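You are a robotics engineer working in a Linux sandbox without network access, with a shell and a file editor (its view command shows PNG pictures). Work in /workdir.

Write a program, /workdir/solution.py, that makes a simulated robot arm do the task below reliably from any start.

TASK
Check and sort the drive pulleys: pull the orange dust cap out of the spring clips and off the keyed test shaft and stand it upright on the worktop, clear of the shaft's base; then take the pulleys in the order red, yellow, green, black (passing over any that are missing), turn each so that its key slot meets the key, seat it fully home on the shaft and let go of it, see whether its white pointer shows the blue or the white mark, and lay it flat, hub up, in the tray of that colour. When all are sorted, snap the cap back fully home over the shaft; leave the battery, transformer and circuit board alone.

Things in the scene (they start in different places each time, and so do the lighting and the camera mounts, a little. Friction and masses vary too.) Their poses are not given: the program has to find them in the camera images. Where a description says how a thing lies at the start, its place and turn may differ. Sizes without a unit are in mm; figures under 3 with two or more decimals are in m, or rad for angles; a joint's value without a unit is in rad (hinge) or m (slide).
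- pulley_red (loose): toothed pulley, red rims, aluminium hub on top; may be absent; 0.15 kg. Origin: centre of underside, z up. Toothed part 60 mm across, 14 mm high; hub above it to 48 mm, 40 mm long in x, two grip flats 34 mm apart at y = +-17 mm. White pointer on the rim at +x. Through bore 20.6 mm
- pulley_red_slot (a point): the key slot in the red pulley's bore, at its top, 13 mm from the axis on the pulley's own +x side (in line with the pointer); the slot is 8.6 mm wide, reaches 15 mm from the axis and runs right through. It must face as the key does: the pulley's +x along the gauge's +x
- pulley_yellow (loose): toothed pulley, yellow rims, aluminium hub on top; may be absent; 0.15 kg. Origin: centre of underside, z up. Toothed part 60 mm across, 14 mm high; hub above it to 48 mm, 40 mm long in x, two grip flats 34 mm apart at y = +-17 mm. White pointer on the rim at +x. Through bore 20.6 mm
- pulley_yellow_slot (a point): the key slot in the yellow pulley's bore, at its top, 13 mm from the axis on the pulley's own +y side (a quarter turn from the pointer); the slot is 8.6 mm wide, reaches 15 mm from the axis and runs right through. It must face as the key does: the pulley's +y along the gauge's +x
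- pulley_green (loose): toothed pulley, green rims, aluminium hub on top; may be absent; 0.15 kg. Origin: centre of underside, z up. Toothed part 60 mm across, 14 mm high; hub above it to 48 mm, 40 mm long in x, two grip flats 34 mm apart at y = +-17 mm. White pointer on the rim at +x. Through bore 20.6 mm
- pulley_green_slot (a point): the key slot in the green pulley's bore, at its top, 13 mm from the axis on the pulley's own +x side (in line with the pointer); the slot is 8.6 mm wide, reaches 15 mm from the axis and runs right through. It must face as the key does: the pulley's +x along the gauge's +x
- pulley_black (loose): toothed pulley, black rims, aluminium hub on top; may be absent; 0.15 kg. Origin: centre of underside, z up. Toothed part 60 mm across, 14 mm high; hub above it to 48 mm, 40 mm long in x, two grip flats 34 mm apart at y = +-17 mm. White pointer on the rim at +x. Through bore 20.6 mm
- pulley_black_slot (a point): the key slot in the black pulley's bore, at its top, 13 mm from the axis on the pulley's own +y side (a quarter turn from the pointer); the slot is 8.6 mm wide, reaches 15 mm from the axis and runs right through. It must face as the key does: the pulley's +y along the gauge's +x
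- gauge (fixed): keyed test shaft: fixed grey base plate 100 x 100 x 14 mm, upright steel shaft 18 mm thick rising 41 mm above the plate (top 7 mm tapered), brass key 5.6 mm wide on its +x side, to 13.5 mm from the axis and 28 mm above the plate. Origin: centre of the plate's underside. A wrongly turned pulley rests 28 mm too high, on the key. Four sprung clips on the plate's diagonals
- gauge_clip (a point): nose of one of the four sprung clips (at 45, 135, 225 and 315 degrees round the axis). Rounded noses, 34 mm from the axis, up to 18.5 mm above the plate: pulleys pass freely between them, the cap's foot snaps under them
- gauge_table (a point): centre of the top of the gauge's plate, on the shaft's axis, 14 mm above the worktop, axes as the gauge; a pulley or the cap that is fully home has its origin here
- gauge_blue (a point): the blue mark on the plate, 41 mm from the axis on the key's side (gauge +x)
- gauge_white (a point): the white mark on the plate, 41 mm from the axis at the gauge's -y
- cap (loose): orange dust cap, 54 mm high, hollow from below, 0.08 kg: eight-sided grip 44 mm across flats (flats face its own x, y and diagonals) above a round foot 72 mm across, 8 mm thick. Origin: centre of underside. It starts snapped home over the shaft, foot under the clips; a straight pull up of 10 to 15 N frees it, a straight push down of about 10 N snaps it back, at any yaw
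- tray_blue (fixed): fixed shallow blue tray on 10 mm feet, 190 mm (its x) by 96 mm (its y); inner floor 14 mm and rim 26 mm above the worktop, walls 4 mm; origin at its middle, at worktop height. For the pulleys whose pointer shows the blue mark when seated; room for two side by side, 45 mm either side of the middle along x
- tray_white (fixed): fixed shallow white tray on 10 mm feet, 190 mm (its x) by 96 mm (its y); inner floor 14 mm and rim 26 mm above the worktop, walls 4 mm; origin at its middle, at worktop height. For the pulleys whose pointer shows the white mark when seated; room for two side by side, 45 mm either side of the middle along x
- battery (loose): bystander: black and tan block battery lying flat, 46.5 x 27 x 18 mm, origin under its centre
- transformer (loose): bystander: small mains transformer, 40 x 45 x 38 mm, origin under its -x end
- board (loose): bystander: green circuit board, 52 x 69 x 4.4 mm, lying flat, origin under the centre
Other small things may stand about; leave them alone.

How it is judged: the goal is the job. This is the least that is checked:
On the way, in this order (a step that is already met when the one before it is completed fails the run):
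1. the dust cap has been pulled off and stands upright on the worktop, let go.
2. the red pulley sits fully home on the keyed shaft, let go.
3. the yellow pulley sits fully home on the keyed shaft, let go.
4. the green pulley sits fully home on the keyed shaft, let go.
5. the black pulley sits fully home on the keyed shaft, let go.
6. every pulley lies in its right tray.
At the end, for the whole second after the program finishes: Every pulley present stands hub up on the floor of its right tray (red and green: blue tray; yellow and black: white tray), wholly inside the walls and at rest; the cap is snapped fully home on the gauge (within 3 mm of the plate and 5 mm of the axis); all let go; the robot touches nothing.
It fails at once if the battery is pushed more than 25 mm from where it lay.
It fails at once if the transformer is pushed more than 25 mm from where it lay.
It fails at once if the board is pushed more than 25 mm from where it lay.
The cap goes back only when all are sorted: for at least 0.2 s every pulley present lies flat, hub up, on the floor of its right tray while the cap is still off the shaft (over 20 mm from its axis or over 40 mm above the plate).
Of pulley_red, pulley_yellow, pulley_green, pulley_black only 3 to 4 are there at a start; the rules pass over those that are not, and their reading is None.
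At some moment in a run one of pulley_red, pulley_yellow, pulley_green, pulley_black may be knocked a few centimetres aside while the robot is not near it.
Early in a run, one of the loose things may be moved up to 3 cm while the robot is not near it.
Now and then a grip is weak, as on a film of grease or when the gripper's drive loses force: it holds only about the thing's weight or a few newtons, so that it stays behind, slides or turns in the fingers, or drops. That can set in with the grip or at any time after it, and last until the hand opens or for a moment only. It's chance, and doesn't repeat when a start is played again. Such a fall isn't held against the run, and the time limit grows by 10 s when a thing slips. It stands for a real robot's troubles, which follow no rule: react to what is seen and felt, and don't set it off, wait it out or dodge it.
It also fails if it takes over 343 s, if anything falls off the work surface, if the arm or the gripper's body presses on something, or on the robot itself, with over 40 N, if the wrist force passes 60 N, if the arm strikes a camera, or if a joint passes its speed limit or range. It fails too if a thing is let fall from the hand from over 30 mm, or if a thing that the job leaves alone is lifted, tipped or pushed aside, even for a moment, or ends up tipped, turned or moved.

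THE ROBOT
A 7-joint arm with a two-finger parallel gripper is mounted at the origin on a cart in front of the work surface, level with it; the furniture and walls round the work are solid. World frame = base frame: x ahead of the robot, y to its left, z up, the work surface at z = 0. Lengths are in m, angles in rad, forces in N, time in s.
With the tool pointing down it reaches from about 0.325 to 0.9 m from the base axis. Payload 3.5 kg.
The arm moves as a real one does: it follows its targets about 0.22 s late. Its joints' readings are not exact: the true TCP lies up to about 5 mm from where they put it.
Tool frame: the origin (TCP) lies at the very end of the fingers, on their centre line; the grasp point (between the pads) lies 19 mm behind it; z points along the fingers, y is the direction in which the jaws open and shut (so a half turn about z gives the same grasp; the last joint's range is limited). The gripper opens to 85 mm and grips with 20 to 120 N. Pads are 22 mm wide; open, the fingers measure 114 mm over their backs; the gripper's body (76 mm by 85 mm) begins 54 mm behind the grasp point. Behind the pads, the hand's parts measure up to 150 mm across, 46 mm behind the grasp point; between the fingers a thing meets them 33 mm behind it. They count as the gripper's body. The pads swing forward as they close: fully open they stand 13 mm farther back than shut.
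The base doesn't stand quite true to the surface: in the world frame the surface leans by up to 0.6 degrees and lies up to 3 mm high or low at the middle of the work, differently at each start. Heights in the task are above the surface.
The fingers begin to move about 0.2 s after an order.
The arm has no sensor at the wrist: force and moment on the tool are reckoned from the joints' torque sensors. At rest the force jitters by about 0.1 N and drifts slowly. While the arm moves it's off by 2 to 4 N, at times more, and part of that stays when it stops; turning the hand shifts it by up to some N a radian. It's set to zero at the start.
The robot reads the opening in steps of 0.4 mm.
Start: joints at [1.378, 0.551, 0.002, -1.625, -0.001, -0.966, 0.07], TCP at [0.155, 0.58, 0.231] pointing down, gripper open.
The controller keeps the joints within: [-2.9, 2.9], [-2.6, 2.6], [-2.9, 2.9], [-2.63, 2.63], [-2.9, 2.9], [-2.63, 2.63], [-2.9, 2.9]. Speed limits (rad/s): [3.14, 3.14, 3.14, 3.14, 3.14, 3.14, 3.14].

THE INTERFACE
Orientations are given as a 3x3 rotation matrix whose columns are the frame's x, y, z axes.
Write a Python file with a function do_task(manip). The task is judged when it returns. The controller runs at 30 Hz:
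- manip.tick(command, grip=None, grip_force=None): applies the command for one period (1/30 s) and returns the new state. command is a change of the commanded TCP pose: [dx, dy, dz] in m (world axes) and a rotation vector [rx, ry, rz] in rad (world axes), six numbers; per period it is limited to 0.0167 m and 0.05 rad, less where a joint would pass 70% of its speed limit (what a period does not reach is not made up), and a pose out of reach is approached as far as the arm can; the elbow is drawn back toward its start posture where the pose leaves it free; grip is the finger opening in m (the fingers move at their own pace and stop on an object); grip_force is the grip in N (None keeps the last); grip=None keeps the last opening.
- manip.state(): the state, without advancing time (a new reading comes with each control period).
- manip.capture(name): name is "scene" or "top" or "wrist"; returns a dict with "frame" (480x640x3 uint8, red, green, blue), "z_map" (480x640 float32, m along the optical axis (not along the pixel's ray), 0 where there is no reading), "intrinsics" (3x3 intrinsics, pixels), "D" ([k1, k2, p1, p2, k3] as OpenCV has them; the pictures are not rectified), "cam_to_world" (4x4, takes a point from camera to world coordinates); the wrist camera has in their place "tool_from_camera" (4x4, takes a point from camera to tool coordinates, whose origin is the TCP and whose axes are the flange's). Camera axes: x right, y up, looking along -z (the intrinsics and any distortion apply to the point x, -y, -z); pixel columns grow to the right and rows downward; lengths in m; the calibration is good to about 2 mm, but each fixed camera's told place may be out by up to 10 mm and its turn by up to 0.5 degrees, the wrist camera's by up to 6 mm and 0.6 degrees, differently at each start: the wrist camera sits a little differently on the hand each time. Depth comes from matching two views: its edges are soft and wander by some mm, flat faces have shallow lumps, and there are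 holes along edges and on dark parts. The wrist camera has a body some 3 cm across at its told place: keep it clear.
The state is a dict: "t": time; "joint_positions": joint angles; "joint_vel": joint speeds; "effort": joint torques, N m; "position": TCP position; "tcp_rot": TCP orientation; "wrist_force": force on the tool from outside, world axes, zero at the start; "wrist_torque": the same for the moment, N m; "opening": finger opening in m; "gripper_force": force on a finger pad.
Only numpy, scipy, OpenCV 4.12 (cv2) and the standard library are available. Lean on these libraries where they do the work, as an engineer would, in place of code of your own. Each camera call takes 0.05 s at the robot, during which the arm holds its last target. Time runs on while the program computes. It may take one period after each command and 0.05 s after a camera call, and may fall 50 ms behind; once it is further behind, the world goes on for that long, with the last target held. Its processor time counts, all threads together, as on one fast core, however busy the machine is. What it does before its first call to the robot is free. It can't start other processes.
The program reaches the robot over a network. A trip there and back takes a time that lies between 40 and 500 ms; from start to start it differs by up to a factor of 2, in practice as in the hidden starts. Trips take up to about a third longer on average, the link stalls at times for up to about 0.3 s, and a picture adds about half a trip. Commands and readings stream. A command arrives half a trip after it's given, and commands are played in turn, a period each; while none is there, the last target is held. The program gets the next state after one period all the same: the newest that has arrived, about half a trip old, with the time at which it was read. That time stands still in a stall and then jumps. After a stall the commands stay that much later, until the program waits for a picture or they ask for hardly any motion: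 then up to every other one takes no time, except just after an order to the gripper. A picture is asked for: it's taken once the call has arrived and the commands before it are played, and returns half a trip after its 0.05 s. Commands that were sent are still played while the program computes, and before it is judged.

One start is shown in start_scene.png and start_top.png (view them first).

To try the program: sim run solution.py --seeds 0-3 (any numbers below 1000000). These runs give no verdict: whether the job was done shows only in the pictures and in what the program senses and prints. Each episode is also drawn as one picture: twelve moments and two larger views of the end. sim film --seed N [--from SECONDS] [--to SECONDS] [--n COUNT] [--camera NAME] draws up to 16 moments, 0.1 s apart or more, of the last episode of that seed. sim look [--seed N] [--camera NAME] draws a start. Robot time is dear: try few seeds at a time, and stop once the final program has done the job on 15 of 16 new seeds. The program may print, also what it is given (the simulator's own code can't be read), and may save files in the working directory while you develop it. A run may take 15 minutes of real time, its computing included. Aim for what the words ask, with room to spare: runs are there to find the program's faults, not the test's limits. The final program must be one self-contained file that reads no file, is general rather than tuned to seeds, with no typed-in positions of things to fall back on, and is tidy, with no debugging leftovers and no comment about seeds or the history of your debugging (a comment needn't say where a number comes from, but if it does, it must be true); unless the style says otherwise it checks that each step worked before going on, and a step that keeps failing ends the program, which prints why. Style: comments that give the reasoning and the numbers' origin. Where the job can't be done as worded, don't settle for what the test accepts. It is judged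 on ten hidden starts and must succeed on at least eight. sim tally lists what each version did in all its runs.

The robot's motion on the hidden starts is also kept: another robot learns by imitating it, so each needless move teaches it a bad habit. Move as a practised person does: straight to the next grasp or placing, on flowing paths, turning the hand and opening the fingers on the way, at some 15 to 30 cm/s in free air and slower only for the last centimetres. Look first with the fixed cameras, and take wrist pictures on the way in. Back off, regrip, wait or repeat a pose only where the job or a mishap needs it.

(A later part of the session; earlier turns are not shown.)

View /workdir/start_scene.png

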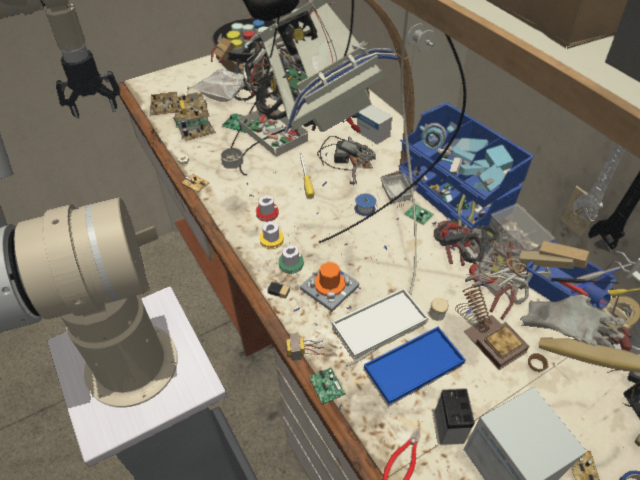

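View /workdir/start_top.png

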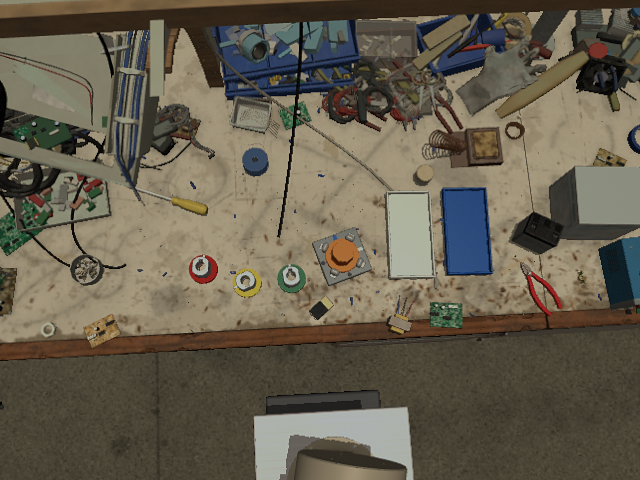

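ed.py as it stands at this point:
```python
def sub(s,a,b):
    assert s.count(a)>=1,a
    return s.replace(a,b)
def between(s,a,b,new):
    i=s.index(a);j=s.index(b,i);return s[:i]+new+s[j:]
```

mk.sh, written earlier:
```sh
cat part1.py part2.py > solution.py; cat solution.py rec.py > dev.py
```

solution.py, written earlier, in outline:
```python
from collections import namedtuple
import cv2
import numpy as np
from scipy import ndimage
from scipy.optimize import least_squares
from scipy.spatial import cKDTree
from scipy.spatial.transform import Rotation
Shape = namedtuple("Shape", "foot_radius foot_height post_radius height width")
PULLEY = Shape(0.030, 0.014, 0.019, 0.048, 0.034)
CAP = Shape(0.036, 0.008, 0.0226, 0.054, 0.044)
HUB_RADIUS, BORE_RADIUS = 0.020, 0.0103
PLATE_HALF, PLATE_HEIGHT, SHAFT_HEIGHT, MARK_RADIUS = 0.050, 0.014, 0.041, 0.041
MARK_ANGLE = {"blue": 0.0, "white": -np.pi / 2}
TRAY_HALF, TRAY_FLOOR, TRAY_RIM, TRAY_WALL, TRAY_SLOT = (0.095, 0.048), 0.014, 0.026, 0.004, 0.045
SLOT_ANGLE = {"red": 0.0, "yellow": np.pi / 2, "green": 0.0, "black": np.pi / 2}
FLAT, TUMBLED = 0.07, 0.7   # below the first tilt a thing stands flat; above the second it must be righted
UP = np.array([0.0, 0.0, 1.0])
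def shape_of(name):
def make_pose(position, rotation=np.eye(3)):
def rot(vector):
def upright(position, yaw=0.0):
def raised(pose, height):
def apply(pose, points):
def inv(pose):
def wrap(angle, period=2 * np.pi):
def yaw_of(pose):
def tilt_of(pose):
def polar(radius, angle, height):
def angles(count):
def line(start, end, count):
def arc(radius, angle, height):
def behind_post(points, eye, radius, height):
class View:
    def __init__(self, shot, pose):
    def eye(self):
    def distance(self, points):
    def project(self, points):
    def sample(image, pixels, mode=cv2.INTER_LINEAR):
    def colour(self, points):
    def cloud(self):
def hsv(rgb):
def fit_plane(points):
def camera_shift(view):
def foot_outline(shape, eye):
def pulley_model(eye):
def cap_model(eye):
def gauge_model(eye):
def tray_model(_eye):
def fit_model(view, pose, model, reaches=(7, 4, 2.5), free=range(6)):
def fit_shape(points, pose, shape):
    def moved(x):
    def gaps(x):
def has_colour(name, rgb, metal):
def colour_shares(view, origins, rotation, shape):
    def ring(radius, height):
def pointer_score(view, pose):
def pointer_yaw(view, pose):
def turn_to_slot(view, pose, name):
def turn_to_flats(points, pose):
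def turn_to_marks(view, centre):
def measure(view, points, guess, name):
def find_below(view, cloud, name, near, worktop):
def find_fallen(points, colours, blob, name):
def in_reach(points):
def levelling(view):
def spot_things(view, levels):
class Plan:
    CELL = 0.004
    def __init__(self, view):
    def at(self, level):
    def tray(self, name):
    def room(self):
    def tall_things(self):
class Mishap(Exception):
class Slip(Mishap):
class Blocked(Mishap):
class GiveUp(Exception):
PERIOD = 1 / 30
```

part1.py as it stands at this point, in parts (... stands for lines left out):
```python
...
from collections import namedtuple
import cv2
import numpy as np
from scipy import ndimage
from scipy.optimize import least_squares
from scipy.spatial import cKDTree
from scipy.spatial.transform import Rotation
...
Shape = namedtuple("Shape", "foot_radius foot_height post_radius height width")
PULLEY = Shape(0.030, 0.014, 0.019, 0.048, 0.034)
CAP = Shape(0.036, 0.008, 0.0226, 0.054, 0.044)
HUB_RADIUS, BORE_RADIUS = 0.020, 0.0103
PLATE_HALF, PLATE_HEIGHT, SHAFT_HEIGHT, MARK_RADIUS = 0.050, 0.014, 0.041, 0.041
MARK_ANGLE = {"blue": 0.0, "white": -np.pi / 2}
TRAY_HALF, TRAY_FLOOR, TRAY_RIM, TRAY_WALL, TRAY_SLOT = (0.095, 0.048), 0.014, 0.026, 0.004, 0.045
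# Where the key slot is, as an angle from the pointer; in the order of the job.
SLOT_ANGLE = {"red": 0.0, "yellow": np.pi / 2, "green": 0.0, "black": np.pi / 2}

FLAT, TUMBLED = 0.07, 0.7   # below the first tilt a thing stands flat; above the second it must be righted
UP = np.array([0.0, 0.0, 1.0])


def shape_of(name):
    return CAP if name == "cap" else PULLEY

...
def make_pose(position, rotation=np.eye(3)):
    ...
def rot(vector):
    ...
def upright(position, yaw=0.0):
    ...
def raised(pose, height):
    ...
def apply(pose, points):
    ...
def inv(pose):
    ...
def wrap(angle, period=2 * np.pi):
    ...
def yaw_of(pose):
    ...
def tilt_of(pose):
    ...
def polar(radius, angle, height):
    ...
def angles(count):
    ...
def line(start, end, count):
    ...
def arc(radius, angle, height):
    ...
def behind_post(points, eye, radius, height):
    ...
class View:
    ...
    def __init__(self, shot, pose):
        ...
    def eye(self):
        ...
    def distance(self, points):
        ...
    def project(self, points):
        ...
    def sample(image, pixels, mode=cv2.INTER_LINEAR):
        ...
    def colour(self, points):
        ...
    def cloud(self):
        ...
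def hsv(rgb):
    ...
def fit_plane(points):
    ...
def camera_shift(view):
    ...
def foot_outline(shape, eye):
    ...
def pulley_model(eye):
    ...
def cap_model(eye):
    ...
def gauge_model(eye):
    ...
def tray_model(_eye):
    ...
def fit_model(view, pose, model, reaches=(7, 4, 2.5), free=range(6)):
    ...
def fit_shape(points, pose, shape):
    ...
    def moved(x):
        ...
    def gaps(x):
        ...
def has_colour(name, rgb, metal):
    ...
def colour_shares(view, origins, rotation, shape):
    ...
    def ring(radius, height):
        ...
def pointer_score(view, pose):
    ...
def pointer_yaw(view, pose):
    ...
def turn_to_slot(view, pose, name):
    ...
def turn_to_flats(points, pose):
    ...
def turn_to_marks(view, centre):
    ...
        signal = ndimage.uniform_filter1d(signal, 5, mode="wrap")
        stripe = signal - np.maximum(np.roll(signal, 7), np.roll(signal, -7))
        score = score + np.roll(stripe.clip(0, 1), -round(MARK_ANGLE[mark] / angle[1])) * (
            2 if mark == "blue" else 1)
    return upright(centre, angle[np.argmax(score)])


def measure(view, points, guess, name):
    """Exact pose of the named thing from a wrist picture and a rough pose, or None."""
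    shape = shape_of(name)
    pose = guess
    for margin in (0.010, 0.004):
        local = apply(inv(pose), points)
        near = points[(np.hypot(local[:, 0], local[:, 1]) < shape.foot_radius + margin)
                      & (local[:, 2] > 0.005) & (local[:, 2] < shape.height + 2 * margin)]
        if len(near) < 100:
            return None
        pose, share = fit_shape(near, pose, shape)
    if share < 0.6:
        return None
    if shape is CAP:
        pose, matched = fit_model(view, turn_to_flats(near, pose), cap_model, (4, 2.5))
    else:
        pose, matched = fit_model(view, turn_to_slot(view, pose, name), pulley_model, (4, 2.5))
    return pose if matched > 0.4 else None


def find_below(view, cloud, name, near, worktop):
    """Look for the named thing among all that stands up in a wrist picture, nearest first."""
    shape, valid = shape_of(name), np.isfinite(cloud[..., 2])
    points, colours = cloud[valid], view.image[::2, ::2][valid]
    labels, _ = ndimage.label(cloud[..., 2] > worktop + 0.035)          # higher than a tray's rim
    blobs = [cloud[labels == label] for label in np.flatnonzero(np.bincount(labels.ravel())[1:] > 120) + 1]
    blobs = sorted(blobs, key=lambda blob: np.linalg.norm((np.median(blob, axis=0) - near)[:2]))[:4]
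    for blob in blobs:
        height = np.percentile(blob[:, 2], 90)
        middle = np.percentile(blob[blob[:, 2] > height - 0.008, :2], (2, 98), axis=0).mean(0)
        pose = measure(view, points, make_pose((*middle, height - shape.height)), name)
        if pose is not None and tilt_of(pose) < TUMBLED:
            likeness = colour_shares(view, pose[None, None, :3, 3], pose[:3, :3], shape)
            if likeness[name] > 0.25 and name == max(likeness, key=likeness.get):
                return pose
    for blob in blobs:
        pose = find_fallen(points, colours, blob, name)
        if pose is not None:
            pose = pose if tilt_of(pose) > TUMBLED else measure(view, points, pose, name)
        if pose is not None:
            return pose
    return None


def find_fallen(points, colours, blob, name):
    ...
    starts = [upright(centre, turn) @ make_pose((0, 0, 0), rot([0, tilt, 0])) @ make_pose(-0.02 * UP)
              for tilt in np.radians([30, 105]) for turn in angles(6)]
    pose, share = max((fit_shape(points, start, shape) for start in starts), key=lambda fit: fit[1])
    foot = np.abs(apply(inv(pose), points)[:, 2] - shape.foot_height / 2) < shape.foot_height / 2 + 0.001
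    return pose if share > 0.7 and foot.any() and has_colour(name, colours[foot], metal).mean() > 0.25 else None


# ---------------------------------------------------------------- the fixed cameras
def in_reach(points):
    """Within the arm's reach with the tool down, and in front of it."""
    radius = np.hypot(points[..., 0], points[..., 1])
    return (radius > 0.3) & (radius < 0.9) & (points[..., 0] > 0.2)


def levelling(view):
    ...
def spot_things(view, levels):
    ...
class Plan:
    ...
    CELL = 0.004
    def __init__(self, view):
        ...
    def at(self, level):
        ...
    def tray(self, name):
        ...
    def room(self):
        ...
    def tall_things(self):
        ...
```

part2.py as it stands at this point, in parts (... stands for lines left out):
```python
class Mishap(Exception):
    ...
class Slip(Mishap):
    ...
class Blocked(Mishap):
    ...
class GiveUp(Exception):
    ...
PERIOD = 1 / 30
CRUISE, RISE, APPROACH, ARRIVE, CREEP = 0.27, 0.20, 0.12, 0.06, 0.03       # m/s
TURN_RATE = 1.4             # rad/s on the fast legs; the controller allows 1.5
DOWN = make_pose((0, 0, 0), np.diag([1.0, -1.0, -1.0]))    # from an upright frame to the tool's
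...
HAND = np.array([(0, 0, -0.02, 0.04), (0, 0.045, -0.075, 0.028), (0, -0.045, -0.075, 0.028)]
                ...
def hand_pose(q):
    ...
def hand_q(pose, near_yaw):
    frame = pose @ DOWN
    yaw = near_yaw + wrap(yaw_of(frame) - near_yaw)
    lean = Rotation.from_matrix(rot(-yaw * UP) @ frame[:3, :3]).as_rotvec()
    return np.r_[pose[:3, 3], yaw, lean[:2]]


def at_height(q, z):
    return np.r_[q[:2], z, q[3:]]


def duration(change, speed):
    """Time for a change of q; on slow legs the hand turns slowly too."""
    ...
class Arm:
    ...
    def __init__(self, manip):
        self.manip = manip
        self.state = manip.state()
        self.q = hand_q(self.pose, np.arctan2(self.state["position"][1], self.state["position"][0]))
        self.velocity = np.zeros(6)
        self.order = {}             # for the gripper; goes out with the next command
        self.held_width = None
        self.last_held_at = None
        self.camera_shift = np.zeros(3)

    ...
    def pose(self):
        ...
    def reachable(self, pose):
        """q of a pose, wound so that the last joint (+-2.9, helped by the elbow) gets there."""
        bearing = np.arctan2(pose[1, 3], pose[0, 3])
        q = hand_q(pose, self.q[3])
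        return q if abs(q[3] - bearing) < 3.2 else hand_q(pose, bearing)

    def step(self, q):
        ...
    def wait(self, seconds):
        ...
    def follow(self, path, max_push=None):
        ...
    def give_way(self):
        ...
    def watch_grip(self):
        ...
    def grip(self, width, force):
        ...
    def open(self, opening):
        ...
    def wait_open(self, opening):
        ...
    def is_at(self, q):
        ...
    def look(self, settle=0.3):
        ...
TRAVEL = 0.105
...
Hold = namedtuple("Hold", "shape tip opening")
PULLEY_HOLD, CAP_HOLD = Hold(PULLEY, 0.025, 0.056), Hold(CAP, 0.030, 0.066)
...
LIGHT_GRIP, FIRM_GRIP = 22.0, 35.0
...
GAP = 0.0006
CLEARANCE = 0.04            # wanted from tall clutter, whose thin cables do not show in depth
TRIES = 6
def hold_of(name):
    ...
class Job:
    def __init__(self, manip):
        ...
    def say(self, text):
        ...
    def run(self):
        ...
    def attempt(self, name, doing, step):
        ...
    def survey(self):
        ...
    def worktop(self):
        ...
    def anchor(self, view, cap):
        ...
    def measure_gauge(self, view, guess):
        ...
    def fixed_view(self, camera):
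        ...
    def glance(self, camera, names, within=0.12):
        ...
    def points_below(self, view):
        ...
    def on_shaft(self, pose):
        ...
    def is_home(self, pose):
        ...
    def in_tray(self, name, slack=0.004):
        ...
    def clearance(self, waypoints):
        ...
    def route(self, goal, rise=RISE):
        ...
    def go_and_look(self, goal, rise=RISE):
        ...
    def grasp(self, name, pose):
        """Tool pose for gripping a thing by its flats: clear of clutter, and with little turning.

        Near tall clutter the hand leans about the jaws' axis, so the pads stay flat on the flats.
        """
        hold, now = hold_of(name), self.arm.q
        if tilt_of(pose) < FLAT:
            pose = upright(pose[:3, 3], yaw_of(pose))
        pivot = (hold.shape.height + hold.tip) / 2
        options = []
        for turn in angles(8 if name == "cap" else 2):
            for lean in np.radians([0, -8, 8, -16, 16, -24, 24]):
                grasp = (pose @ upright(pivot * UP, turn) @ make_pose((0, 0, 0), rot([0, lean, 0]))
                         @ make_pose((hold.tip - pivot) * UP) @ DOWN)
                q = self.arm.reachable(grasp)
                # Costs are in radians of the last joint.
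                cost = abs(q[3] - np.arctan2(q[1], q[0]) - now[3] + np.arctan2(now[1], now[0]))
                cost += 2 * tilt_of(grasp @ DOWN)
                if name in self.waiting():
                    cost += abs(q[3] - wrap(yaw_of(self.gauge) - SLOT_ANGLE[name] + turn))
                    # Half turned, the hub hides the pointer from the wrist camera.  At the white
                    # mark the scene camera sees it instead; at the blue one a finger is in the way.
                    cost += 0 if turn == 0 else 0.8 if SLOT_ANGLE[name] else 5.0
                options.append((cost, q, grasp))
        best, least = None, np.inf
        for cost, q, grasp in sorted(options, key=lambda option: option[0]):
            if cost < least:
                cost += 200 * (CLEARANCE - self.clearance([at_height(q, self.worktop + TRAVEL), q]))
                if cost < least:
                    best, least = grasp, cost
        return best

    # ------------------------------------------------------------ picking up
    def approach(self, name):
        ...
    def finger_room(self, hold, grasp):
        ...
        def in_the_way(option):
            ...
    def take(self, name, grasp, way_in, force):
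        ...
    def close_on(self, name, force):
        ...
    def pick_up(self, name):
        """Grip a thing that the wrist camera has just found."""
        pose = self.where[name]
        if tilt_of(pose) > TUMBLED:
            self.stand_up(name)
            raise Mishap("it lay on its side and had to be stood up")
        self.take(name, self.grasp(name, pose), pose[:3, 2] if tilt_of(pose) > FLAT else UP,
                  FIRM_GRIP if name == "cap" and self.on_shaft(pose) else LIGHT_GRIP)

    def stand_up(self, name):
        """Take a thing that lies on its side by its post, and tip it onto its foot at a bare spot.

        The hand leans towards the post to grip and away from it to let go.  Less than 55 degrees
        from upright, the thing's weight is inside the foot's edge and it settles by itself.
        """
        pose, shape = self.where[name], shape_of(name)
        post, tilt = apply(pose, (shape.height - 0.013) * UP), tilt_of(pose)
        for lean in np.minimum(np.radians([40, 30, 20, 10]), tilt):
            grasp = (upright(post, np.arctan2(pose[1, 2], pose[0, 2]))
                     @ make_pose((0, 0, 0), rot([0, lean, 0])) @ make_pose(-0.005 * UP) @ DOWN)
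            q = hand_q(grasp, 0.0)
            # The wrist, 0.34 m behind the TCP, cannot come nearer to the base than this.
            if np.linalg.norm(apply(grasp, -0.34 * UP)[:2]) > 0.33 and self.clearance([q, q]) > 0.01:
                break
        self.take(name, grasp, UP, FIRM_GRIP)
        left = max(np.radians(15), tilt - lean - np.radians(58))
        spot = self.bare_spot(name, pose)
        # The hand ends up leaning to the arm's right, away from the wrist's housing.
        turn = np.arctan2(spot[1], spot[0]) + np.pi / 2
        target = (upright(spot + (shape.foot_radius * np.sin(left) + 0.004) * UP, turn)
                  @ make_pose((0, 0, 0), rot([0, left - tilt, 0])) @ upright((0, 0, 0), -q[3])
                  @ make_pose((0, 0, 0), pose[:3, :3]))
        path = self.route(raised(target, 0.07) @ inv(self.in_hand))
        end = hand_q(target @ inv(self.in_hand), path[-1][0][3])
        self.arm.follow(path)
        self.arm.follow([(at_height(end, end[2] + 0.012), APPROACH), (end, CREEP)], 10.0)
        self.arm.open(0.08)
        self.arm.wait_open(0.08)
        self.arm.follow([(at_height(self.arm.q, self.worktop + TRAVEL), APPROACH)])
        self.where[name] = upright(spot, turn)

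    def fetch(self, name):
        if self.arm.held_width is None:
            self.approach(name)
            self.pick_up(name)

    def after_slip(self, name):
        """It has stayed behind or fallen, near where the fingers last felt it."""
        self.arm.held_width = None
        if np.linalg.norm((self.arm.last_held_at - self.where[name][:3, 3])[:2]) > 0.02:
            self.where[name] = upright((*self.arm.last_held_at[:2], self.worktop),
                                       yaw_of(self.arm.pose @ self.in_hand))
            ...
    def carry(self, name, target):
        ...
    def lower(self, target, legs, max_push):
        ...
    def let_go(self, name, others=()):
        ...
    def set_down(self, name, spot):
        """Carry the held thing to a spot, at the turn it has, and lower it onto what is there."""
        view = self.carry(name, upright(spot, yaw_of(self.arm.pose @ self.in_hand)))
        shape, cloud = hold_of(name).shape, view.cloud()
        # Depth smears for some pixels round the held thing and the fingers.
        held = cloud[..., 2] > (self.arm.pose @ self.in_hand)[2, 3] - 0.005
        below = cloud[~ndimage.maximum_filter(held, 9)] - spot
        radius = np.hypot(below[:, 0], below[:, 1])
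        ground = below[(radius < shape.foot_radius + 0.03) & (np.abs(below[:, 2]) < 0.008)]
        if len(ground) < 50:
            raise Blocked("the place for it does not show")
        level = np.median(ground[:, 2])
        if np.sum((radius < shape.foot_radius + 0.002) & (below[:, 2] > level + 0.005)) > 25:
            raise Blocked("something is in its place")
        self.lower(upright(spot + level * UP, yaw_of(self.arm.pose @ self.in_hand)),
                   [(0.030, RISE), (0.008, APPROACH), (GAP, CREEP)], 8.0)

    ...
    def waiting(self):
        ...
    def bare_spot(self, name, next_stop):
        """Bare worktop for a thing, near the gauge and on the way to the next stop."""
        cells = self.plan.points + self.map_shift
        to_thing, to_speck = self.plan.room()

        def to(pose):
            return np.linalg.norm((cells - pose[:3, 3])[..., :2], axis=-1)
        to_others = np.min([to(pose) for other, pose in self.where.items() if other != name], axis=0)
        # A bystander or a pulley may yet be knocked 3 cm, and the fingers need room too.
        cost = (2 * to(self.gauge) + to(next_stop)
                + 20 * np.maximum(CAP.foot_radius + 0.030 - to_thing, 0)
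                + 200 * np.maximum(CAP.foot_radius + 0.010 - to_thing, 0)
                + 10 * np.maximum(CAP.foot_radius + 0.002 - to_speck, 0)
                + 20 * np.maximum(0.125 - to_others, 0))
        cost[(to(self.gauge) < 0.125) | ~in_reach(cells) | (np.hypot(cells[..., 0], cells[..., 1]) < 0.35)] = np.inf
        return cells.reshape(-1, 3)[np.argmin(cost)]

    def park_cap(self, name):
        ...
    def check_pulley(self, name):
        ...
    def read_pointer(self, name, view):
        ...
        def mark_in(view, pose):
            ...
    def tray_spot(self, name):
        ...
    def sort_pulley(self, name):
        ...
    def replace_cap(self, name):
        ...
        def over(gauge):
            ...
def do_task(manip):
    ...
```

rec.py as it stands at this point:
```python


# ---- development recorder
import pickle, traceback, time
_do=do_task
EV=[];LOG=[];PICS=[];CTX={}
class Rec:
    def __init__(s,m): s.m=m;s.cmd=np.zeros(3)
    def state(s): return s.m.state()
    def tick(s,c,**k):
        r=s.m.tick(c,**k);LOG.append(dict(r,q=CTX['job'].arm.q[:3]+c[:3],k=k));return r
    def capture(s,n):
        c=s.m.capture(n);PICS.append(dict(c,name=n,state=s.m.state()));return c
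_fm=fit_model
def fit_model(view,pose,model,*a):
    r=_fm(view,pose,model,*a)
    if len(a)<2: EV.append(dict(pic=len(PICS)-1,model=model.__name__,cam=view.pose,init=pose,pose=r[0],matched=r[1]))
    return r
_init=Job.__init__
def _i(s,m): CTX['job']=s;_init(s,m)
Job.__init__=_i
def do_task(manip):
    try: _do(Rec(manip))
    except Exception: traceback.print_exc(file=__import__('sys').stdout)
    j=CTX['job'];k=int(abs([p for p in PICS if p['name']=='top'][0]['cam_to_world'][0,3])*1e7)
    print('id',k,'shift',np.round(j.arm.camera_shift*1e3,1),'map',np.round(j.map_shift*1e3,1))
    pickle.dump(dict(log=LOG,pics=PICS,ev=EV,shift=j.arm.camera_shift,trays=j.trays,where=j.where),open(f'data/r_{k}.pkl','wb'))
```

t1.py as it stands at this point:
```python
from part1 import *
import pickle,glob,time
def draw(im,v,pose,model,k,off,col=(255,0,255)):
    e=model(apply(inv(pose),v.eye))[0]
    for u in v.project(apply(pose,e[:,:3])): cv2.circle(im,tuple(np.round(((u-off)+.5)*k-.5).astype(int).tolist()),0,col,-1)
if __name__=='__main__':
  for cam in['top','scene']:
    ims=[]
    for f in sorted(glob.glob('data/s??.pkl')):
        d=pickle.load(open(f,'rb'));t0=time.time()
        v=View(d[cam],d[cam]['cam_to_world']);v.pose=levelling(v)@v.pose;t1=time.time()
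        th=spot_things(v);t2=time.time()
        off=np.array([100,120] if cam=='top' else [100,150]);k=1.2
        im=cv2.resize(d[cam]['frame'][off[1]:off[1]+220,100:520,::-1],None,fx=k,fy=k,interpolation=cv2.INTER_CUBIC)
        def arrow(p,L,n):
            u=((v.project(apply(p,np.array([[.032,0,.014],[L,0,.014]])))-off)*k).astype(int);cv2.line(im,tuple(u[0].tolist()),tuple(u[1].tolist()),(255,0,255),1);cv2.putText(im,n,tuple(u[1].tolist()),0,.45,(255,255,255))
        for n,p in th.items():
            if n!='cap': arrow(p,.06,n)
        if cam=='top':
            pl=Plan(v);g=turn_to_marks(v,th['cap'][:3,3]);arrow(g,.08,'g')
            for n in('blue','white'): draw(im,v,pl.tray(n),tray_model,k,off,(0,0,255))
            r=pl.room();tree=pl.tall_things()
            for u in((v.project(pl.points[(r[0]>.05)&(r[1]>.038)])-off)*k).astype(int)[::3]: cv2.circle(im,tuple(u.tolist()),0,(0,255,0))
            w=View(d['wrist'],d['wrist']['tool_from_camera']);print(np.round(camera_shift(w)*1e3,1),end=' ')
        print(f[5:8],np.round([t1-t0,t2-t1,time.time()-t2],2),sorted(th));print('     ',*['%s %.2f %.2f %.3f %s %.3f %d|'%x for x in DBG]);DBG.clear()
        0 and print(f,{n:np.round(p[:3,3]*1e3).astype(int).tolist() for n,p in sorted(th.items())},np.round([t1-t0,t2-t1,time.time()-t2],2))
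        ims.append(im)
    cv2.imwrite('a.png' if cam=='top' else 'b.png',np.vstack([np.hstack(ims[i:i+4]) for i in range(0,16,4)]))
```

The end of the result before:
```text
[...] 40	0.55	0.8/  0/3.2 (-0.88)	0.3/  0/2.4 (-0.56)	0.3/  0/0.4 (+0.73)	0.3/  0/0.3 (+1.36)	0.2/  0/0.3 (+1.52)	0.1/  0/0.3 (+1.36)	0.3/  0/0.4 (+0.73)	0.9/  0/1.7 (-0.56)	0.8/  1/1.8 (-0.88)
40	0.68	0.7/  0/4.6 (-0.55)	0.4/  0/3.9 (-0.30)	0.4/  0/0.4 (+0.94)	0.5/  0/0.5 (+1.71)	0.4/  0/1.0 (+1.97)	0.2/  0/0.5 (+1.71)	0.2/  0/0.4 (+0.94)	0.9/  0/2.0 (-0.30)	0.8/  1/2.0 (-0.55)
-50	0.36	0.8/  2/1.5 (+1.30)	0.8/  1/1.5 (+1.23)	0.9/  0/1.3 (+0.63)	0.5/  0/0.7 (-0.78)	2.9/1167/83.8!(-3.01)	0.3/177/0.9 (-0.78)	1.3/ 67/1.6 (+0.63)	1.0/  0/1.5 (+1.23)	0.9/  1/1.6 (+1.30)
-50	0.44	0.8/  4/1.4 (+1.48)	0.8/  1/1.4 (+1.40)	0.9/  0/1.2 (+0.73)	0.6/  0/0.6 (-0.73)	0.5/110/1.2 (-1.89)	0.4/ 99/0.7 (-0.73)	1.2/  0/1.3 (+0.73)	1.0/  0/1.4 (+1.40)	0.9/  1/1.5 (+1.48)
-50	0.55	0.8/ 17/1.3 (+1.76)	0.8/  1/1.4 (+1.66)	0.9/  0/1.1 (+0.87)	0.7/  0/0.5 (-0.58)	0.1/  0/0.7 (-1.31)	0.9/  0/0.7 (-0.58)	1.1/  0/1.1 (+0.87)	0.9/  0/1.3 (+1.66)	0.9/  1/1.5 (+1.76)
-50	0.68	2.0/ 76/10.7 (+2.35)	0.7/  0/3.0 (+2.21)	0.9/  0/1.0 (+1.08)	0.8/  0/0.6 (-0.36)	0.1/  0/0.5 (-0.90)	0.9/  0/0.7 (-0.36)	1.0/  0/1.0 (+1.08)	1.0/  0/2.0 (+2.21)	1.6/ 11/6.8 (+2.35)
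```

```bash
cd /workdir; python3 - <<'E'
from ed import *
s=open('part1.py').read()
s=sub(s,"FLAT, TUMBLED = 0.07, 0.7 ","FLAT, TUMBLED = 0.07, 0.55")
s=between(s,"def measure(","def find_below",'''def within_outline(points, pose, shape, margin):
    """Which points lie in the cylinder round the shape, leaving out the ground it stands on."""
    local = apply(inv(pose), points)
    return ((np.hypot(local[:, 0], local[:, 1]) < shape.foot_radius + margin)
            & (local[:, 2] > 0.005) & (local[:, 2] < shape.height + 2 * margin))


def measure(view, points, guess, name):
    """Exact pose of the named thing from a wrist picture and a rough pose, or None."""
    shape, pose = shape_of(name), guess
    for margin in (0.010, 0.004):
        near = points[within_outline(points, pose, shape, margin)]
        if len(near) < 100:
            return None
        pose, share = fit_shape(near, pose, shape)
    if share < 0.6:
        return None
    if shape is CAP:
        pose, matched = fit_model(view, turn_to_flats(near, pose), cap_model, (4, 2.5))
    else:
        pose, matched = fit_model(view, turn_to_slot(view, pose, name), pulley_model, (4, 2.5))
    return pose if matched > 0.4 else None


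''')
s=between(s,"    for blob in blobs:\n        pose = find_fallen","# ---------------------------------------------------------------- the fixed",'''    # It does not stand upright: start from the patches of its colour instead.
    metal = 0.5 * np.median(colours.max(-1))        # a hub in shadow
    labels, _ = ndimage.label(ndimage.maximum_filter(
        has_colour(name, view.image[::2, ::2], metal) & (cloud[..., 2] > worktop + 0.016), 3))
    sizes = np.bincount(labels.ravel())[1:]
    for label in np.argsort(-sizes)[:3]:
        patch = cloud[(labels == label + 1) & valid]
        pose = fit_fallen(points, patch, shape) if len(patch) > 60 else None
        if pose is not None and tilt_of(pose) < TUMBLED:
            pose = measure(view, points, pose, name)
        if pose is not None:
            return pose
    return None


def fit_fallen(points, patch, shape):
    """Rough pose of a thing that leans or lies on its side, from a patch of its foot."""
    centre = np.r_[np.percentile(patch[:, :2], (3, 97), axis=0).mean(0), np.percentile(patch[:, 2], 97)]
    points = points[(np.linalg.norm(points - centre, axis=1) < 0.075) & (points[:, 2] > centre[2] - 0.04)]
    best, most = None, 100
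    for tilt in np.radians([30, 105]):
        for turn in angles(6):
            pose = (upright(centre - shape.foot_radius * np.sin(tilt) * UP, turn)
                    @ make_pose((0, 0, 0), rot([0, tilt, 0])) @ make_pose(-shape.foot_height * UP))
            for margin in (0.012, 0.004):
                near = points[within_outline(points, pose, shape, margin)]
                pose, share = fit_shape(near, pose, shape) if len(near) > 50 else (pose, 0.0)
            # A fit must explain the patch as well as the depth.
            if (share > 0.75 and share * len(near) > most
                    and np.mean(np.linalg.norm(patch - apply(pose, 0.015 * UP), axis=1) < 0.05) > 0.8):
                best, most = pose, share * len(near)
    return best


''')
open('part1.py','w').write(s)

s=open('part2.py').read()
s=sub(s,'''def at_height(q, z):''','''def bearing_of(position):
    return np.arctan2(position[1], position[0])


def strain(q):
    """How far (rad) a hand pose is outside the postures in which the arm behaves well.

    If the wrist is straightened and bent over backwards, the controller may swing the elbow
    right down; and near the last joint's limit, the elbow can help only an upright hand.
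    Shoulder height and link lengths were fitted to the arm's joint and TCP readings.
    """
    pose = hand_pose(q)
    wrist = apply(pose, -0.338 * UP)
    out, up, upper_arm, forearm = np.hypot(*wrist[:2]), wrist[2] - 0.344, 0.527, 0.392
    span = np.hypot(out, up)
    slope = np.arctan2(up, out) - np.arccos(
        np.clip((span ** 2 + forearm ** 2 - upper_arm ** 2) / (2 * span * forearm), -1, 1))
    bend = slope - np.arctan2(pose[2, 2], pose[:2, 2] @ wrist[:2] / out)
    winding = abs(q[3] - bearing_of(q)) - 2.8 if np.hypot(q[4], q[5]) > FLAT else 0.0
    return max(0.0, 0.05 - bend, bend - 1.8, winding)


def at_height(q, z):''')
s=sub(s,'''np.arctan2(self.state["position"][1], self.state["position"][0])''','''bearing_of(self.state["position"])''')
s=sub(s,'''        bearing = np.arctan2(pose[1, 3], pose[0, 3])
''','''        bearing = bearing_of(pose[:3, 3])
''')
s=sub(s,"abs(q[3] - bearing) < 3.2","abs(q[3] - bearing) < 3.18")
s=between(s,"                # Costs are in radians","        return best\n",'''                # Costs are in radians of the last joint.
                cost = abs(q[3] - bearing_of(q) - now[3] + bearing_of(now)) + 2 * tilt_of(grasp @ DOWN)
                at_gauge = np.r_[q[:4], 0, lean]
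                if name in self.waiting():
                    at_gauge[:2] = self.gauge[:2, 3]
                    at_gauge[3] = wrap(yaw_of(self.gauge) - SLOT_ANGLE[name] + turn)
                    cost += abs(at_gauge[3] - q[3])
                    # Half turned, the hub hides the pointer from the wrist camera.  At the white
                    # mark the scene camera sees it instead; at the blue one a finger is in the way.
                    cost += 0 if turn == 0 else 0.8 if SLOT_ANGLE[name] else 5.0
                options.append((cost, q, at_gauge, grasp))
        best, least = None, np.inf
        for cost, q, at_gauge, grasp in sorted(options, key=lambda option: option[0]):
            if cost < least:
                cost += 200 * (CLEARANCE - self.clearance([at_height(q, self.worktop + TRAVEL), q]))
                cost += 500 * max(strain(between) for between in np.linspace(q, at_gauge, 6))
                if cost < least:
                    best, least = grasp, cost
''')
s=between(s,"    def stand_up(","    def fetch(",'''    def stand_up(self, name):
        """Take a thing that lies on its side by its post, and tip it onto its foot at a bare spot.

        The hand leans towards the post to grip, and away from it to let go; from 20 degrees
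        off upright the thing settles by itself.  If the arm cannot lean that way, it only lays
        the thing down with its post away from the base, ready for the next try.
        """
        pose, shape = self.where[name], shape_of(name)
        post, tilt = apply(pose, (shape.height - 0.013) * UP), tilt_of(pose)
        heading = np.arctan2(pose[1, 2], pose[0, 2])

        def leaning(turn, lean):
            return upright(post, turn) @ make_pose((0, 0, 0), rot([0, lean, 0])) @ make_pose(-0.005 * UP) @ DOWN
        spot = self.bare_spot(name, pose)
        grasp = leaning(heading, np.clip(tilt - np.radians(68), 0, np.radians(42)))
        q = self.arm.reachable(grasp)
        if strain(q) == 0 and self.clearance([q, q]) > 0.01:
            # The hand will end up leaning out to the arm's right, where there is room.
            new_heading, new_tilt = bearing_of(spot) + 2.0, np.radians(20)
        else:
            grasp = leaning(self.arm.q[3] + wrap(heading - self.arm.q[3], np.pi), 0.0)
            new_heading, new_tilt = bearing_of(spot) - 1.0, tilt
        self.take(name, grasp, UP, FIRM_GRIP)

        turned = rot(new_heading * UP) @ rot([0, new_tilt - tilt, 0]) @ rot(-heading * UP) @ pose[:3, :3]
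        lowest = min(height * np.cos(new_tilt) - radius * np.sin(new_tilt) for radius, height in (
            (shape.foot_radius, 0), (shape.foot_radius, shape.foot_height), (shape.post_radius, shape.height)))
        end = self.arm.reachable(make_pose(spot + (0.004 - lowest) * UP, turned) @ inv(self.in_hand))
        above = at_height(end, self.worktop + TRAVEL + 0.02)
        level = np.r_[above[:4], 0, 0]
        self.arm.follow([(at_height(self.arm.q, above[2]), APPROACH), (level, RISE), (above, APPROACH)])
        self.arm.follow([(at_height(end, end[2] + 0.012), APPROACH), (end, CREEP)], 10.0)
        self.arm.open(0.08)
        self.arm.wait_open(0.08)
        self.arm.follow([(above, APPROACH), (level, RISE)])
        self.where[name] = upright(spot, new_heading)

''')
s=sub(s,'"it lay on its side and had to be stood up"','"it lay on its side and had to be turned"')
s=sub(s,'''        """Carry the held thing to a spot, at the turn it has, and lower it onto what is there."""
        view = self.carry(name, upright(spot, yaw_of(self.arm.pose @ self.in_hand)))
''','''        """Swing the held thing to a spot, the wrist staying as it is, and lower it onto what is there."""
        swing = bearing_of(spot) - bearing_of(self.arm.q)
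        view = self.carry(name, upright(spot, yaw_of(self.arm.pose @ self.in_hand) + swing))
''')
s=between(s,"        # A bystander or a pulley may yet","        return cells.reshape",'''        # A pulley that drops on the way to the gauge should find bare worktop below it.
        to_paths = np.min([to(make_pose(point)) for other in self.waiting() if other != name
                           for point in np.linspace(self.where[other][:3, 3], self.gauge[:3, 3], 8)]
                          + [to(self.gauge)], axis=0)
        # A bystander or a pulley may yet be knocked 3 cm, and the fingers need room too.
        cost = (2 * to(self.gauge) + to(next_stop)
                + 20 * np.maximum(CAP.foot_radius + 0.030 - to_thing, 0)
                + 200 * np.maximum(CAP.foot_radius + 0.010 - to_thing, 0)
                + 5 * np.maximum(CAP.foot_radius + 0.002 - to_speck, 0)
                + 20 * np.maximum(0.125 - to_others, 0)
                + 8 * np.maximum(0.075 - to_paths, 0))
        # Farther out, cords rise from the worktop that are too thin to show their height.
        radius = np.hypot(cells[..., 0], cells[..., 1])
        cost[(to(self.gauge) < 0.125) | (radius < 0.36) | (radius > 0.66)] = np.inf
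''')
open('part2.py','w').write(s)
s=open('rec.py').read()
s=sub(s,"PICS.append(dict(c,name=n,state=s.m.state()));return c","PICS.append(dict(c,name=n,state=s.m.state()))\n        if n=='top' and 'k' not in CTX: CTX['k']=int(abs(c['cam_to_world'][0,3])*1e7);print('id',CTX['k'])\n        if CTX.get('inc') and 'k' in CTX: dump()\n        return c")
s=s[:s.index("    j=CTX['job'];k=")]+'''    dump()
def dump():
    j=CTX['job'];k=CTX['k']
    for i in range(CTX.get('n',0),len(PICS)): pickle.dump(PICS[i],open(f'data/p_{k}_{i}.pkl','wb'))
    CTX['n']=len(PICS)
    pickle.dump(dict(log=LOG,n=len(PICS),ev=EV,shift=j.arm.camera_shift,trays=j.trays,where=j.where,gauge=j.gauge),open(f'data/r_{k}.pkl','wb'))
'''
open('rec.py','w').write(s)
s=open('drop.py').read();open('drop_tail.py','w').write("CTX['inc']=1\n"+s[s.index('_step=Arm.step'):])
E
sh mk.sh; cat > t3.py <<'E'
from solution import *
import pickle,glob,time,emu
class M:
    def __init__(s,d): s.d=d
    def state(s): return s.d['state']
    def capture(s,n): return s.d[n]
ims=[]
for f in sorted(glob.glob('data/s??.pkl')):
    d=pickle.load(open(f,'rb'));j=Job(M(d));j.say=lambda t:0;j.survey();t0=time.time();sp=j.bare_spot('cap',j.where[j.waiting()[0]]);t1=time.time()
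    v=j.plan.view;im=d['top']['frame'][...,::-1].copy();cv2.polylines(im,[v.project(sp+polar(.036,angles(20),0.)).astype(np.int32)],True,(255,0,255),1)
    j.arm.q=np.array([.5,-.2,.04,-.4,0,0]);o=[]
    for n in j.waiting():
        g=j.grasp(n,j.where[n]);q=j.arm.reachable(g);fl=abs(wrap(q[3]-yaw_of(j.where[n])))>1
        o.append(f"{n} yaw {q[3]:.1f} lean {np.degrees(q[5]):.0f} {'FLIP' if fl else ''} clr {j.clearance([at_height(q,.105),q])*1e3:.0f}")
        j.arm.q[3]=wrap(yaw_of(j.gauge)-SLOT_ANGLE[n]+fl*np.pi)-.4
    print(f[5:8],sp.round(2),round(t1-t0,2),round((time.time()-t1)/4,3),' | '.join(o))
    ims.append(cv2.resize(im[120:340,100:520],None,fx=1.2,fy=1.2))
cv2.imwrite('a.png',np.vstack([np.hstack(ims[i:i+4]) for i in range(0,16,4)]))
E
OMP_NUM_THREADS=1 python3 t3.py
```

View /workdir/a.png

```text
s00 [0.4 0.  0. ] 0.11 0.005 red yaw -1.5 lean 0  clr 40 | yellow yaw 1.0 lean 0  clr 40 | green yaw 1.8 lean 0  clr 40 | black yaw -1.3 lean 16  clr 35
s01 [ 0.56 -0.03  0.  ] 0.1 0.005 red yaw -1.2 lean 0  clr 40 | yellow yaw 0.2 lean 0 FLIP clr 40 | green yaw 0.8 lean 0  clr -21 | black yaw 1.6 lean 0 FLIP clr 40
s02 [0.6 0.  0. ] 0.1 0.004 red yaw 2.9 lean 0  clr 22 | yellow yaw 1.3 lean 0 FLIP clr 40 | green yaw -0.6 lean -8  clr 40 | black yaw -0.8 lean 0 FLIP clr 40
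s03 [ 0.61 -0.06  0.  ] 0.09 0.006 red yaw 1.4 lean 0  clr 40 | yellow yaw -2.4 lean 0 FLIP clr 10 | green yaw -2.4 lean 0  clr 40 | black yaw 0.5 lean 0 FLIP clr 40
s04 [0.59 0.15 0.  ] 0.08 0.003 red yaw 1.6 lean 0  clr 40 | yellow yaw -1.5 lean 0 FLIP clr 40 | green yaw -0.7 lean 0  clr 40
s05 [ 0.62 -0.08  0.  ] 0.1 0.004 red yaw 1.3 lean 0  clr 40 | yellow yaw 0.9 lean 0  clr 40 | green yaw -0.7 lean 0  clr 40 | black yaw 1.7 lean 0  clr 40
s06 [ 0.41 -0.04  0.  ] 0.08 0.004 red yaw -0.3 lean 0  clr 40 | green yaw 0.7 lean -8  clr -12 | black yaw -0.3 lean 0 FLIP clr 40
s07 [ 0.6  -0.05  0.  ] 0.1 0.006 red yaw 0.3 lean 0  clr 40 | yellow yaw -1.2 lean 0 FLIP clr 40 | green yaw 1.1 lean 0  clr 40 | black yaw 2.8 lean 8  clr 16
s08 [0.59 0.14 0.  ] 0.1 0.003 red yaw 3.3 lean 0  clr 40 | yellow yaw 0.5 lean 0  clr 40 | green yaw -1.3 lean 0  clr 40 | black yaw 0.3 lean 0  clr 40
s09 [ 0.64 -0.04  0.  ] 0.1 0.005 red yaw 2.9 lean 0  clr 40 | yellow yaw -0.9 lean 0  clr 40 | green yaw -1.5 lean 0  clr 40 | black yaw 1.0 lean 0  clr 40
s10 [0.58 0.01 0.  ] 0.1 0.004 red yaw -0.5 lean 0  clr 40 | yellow yaw 1.2 lean 0 FLIP clr 40 | green yaw 2.5 lean 0  clr 40 | black yaw -0.5 lean 0  clr 40
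s11 [ 0.54 -0.05  0.  ] 0.08 0.003 yellow yaw -0.0 lean 0 FLIP clr 40 | green yaw 2.7 lean 0  clr 40 | black yaw 0.7 lean -8  clr 40
s12 [0.44 0.08 0.  ] 0.09 0.006 red yaw -0.3 lean 0  clr 40 | yellow yaw 1.9 lean 24  clr 20 | black yaw 0.8 lean -8  clr 40
s13 [ 0.44 -0.04  0.  ] 0.1 0.004 red yaw 1.4 lean 0  clr 40 | yellow yaw -0.9 lean 0 FLIP clr 40 | green yaw -0.9 lean 0  clr 40 | black yaw 0.2 lean 0 FLIP clr 40
s14 [0.42 0.1  0.  ] 0.1 0.006 red yaw 3.4 lean 0  clr 40 | yellow yaw -1.0 lean -16  clr -4 | green yaw -0.7 lean -8  clr -20 | black yaw -0.7 lean 0  clr 40
s15 [ 0.44 -0.01  0.  ] 0.1 0.003 red yaw 3.1 lean 0  clr 40 | yellow yaw -0.3 lean 0 FLIP clr 40 | green yaw 0.8 lean 0  clr 40 | black yaw -0.9 lean 0  clr 40
```

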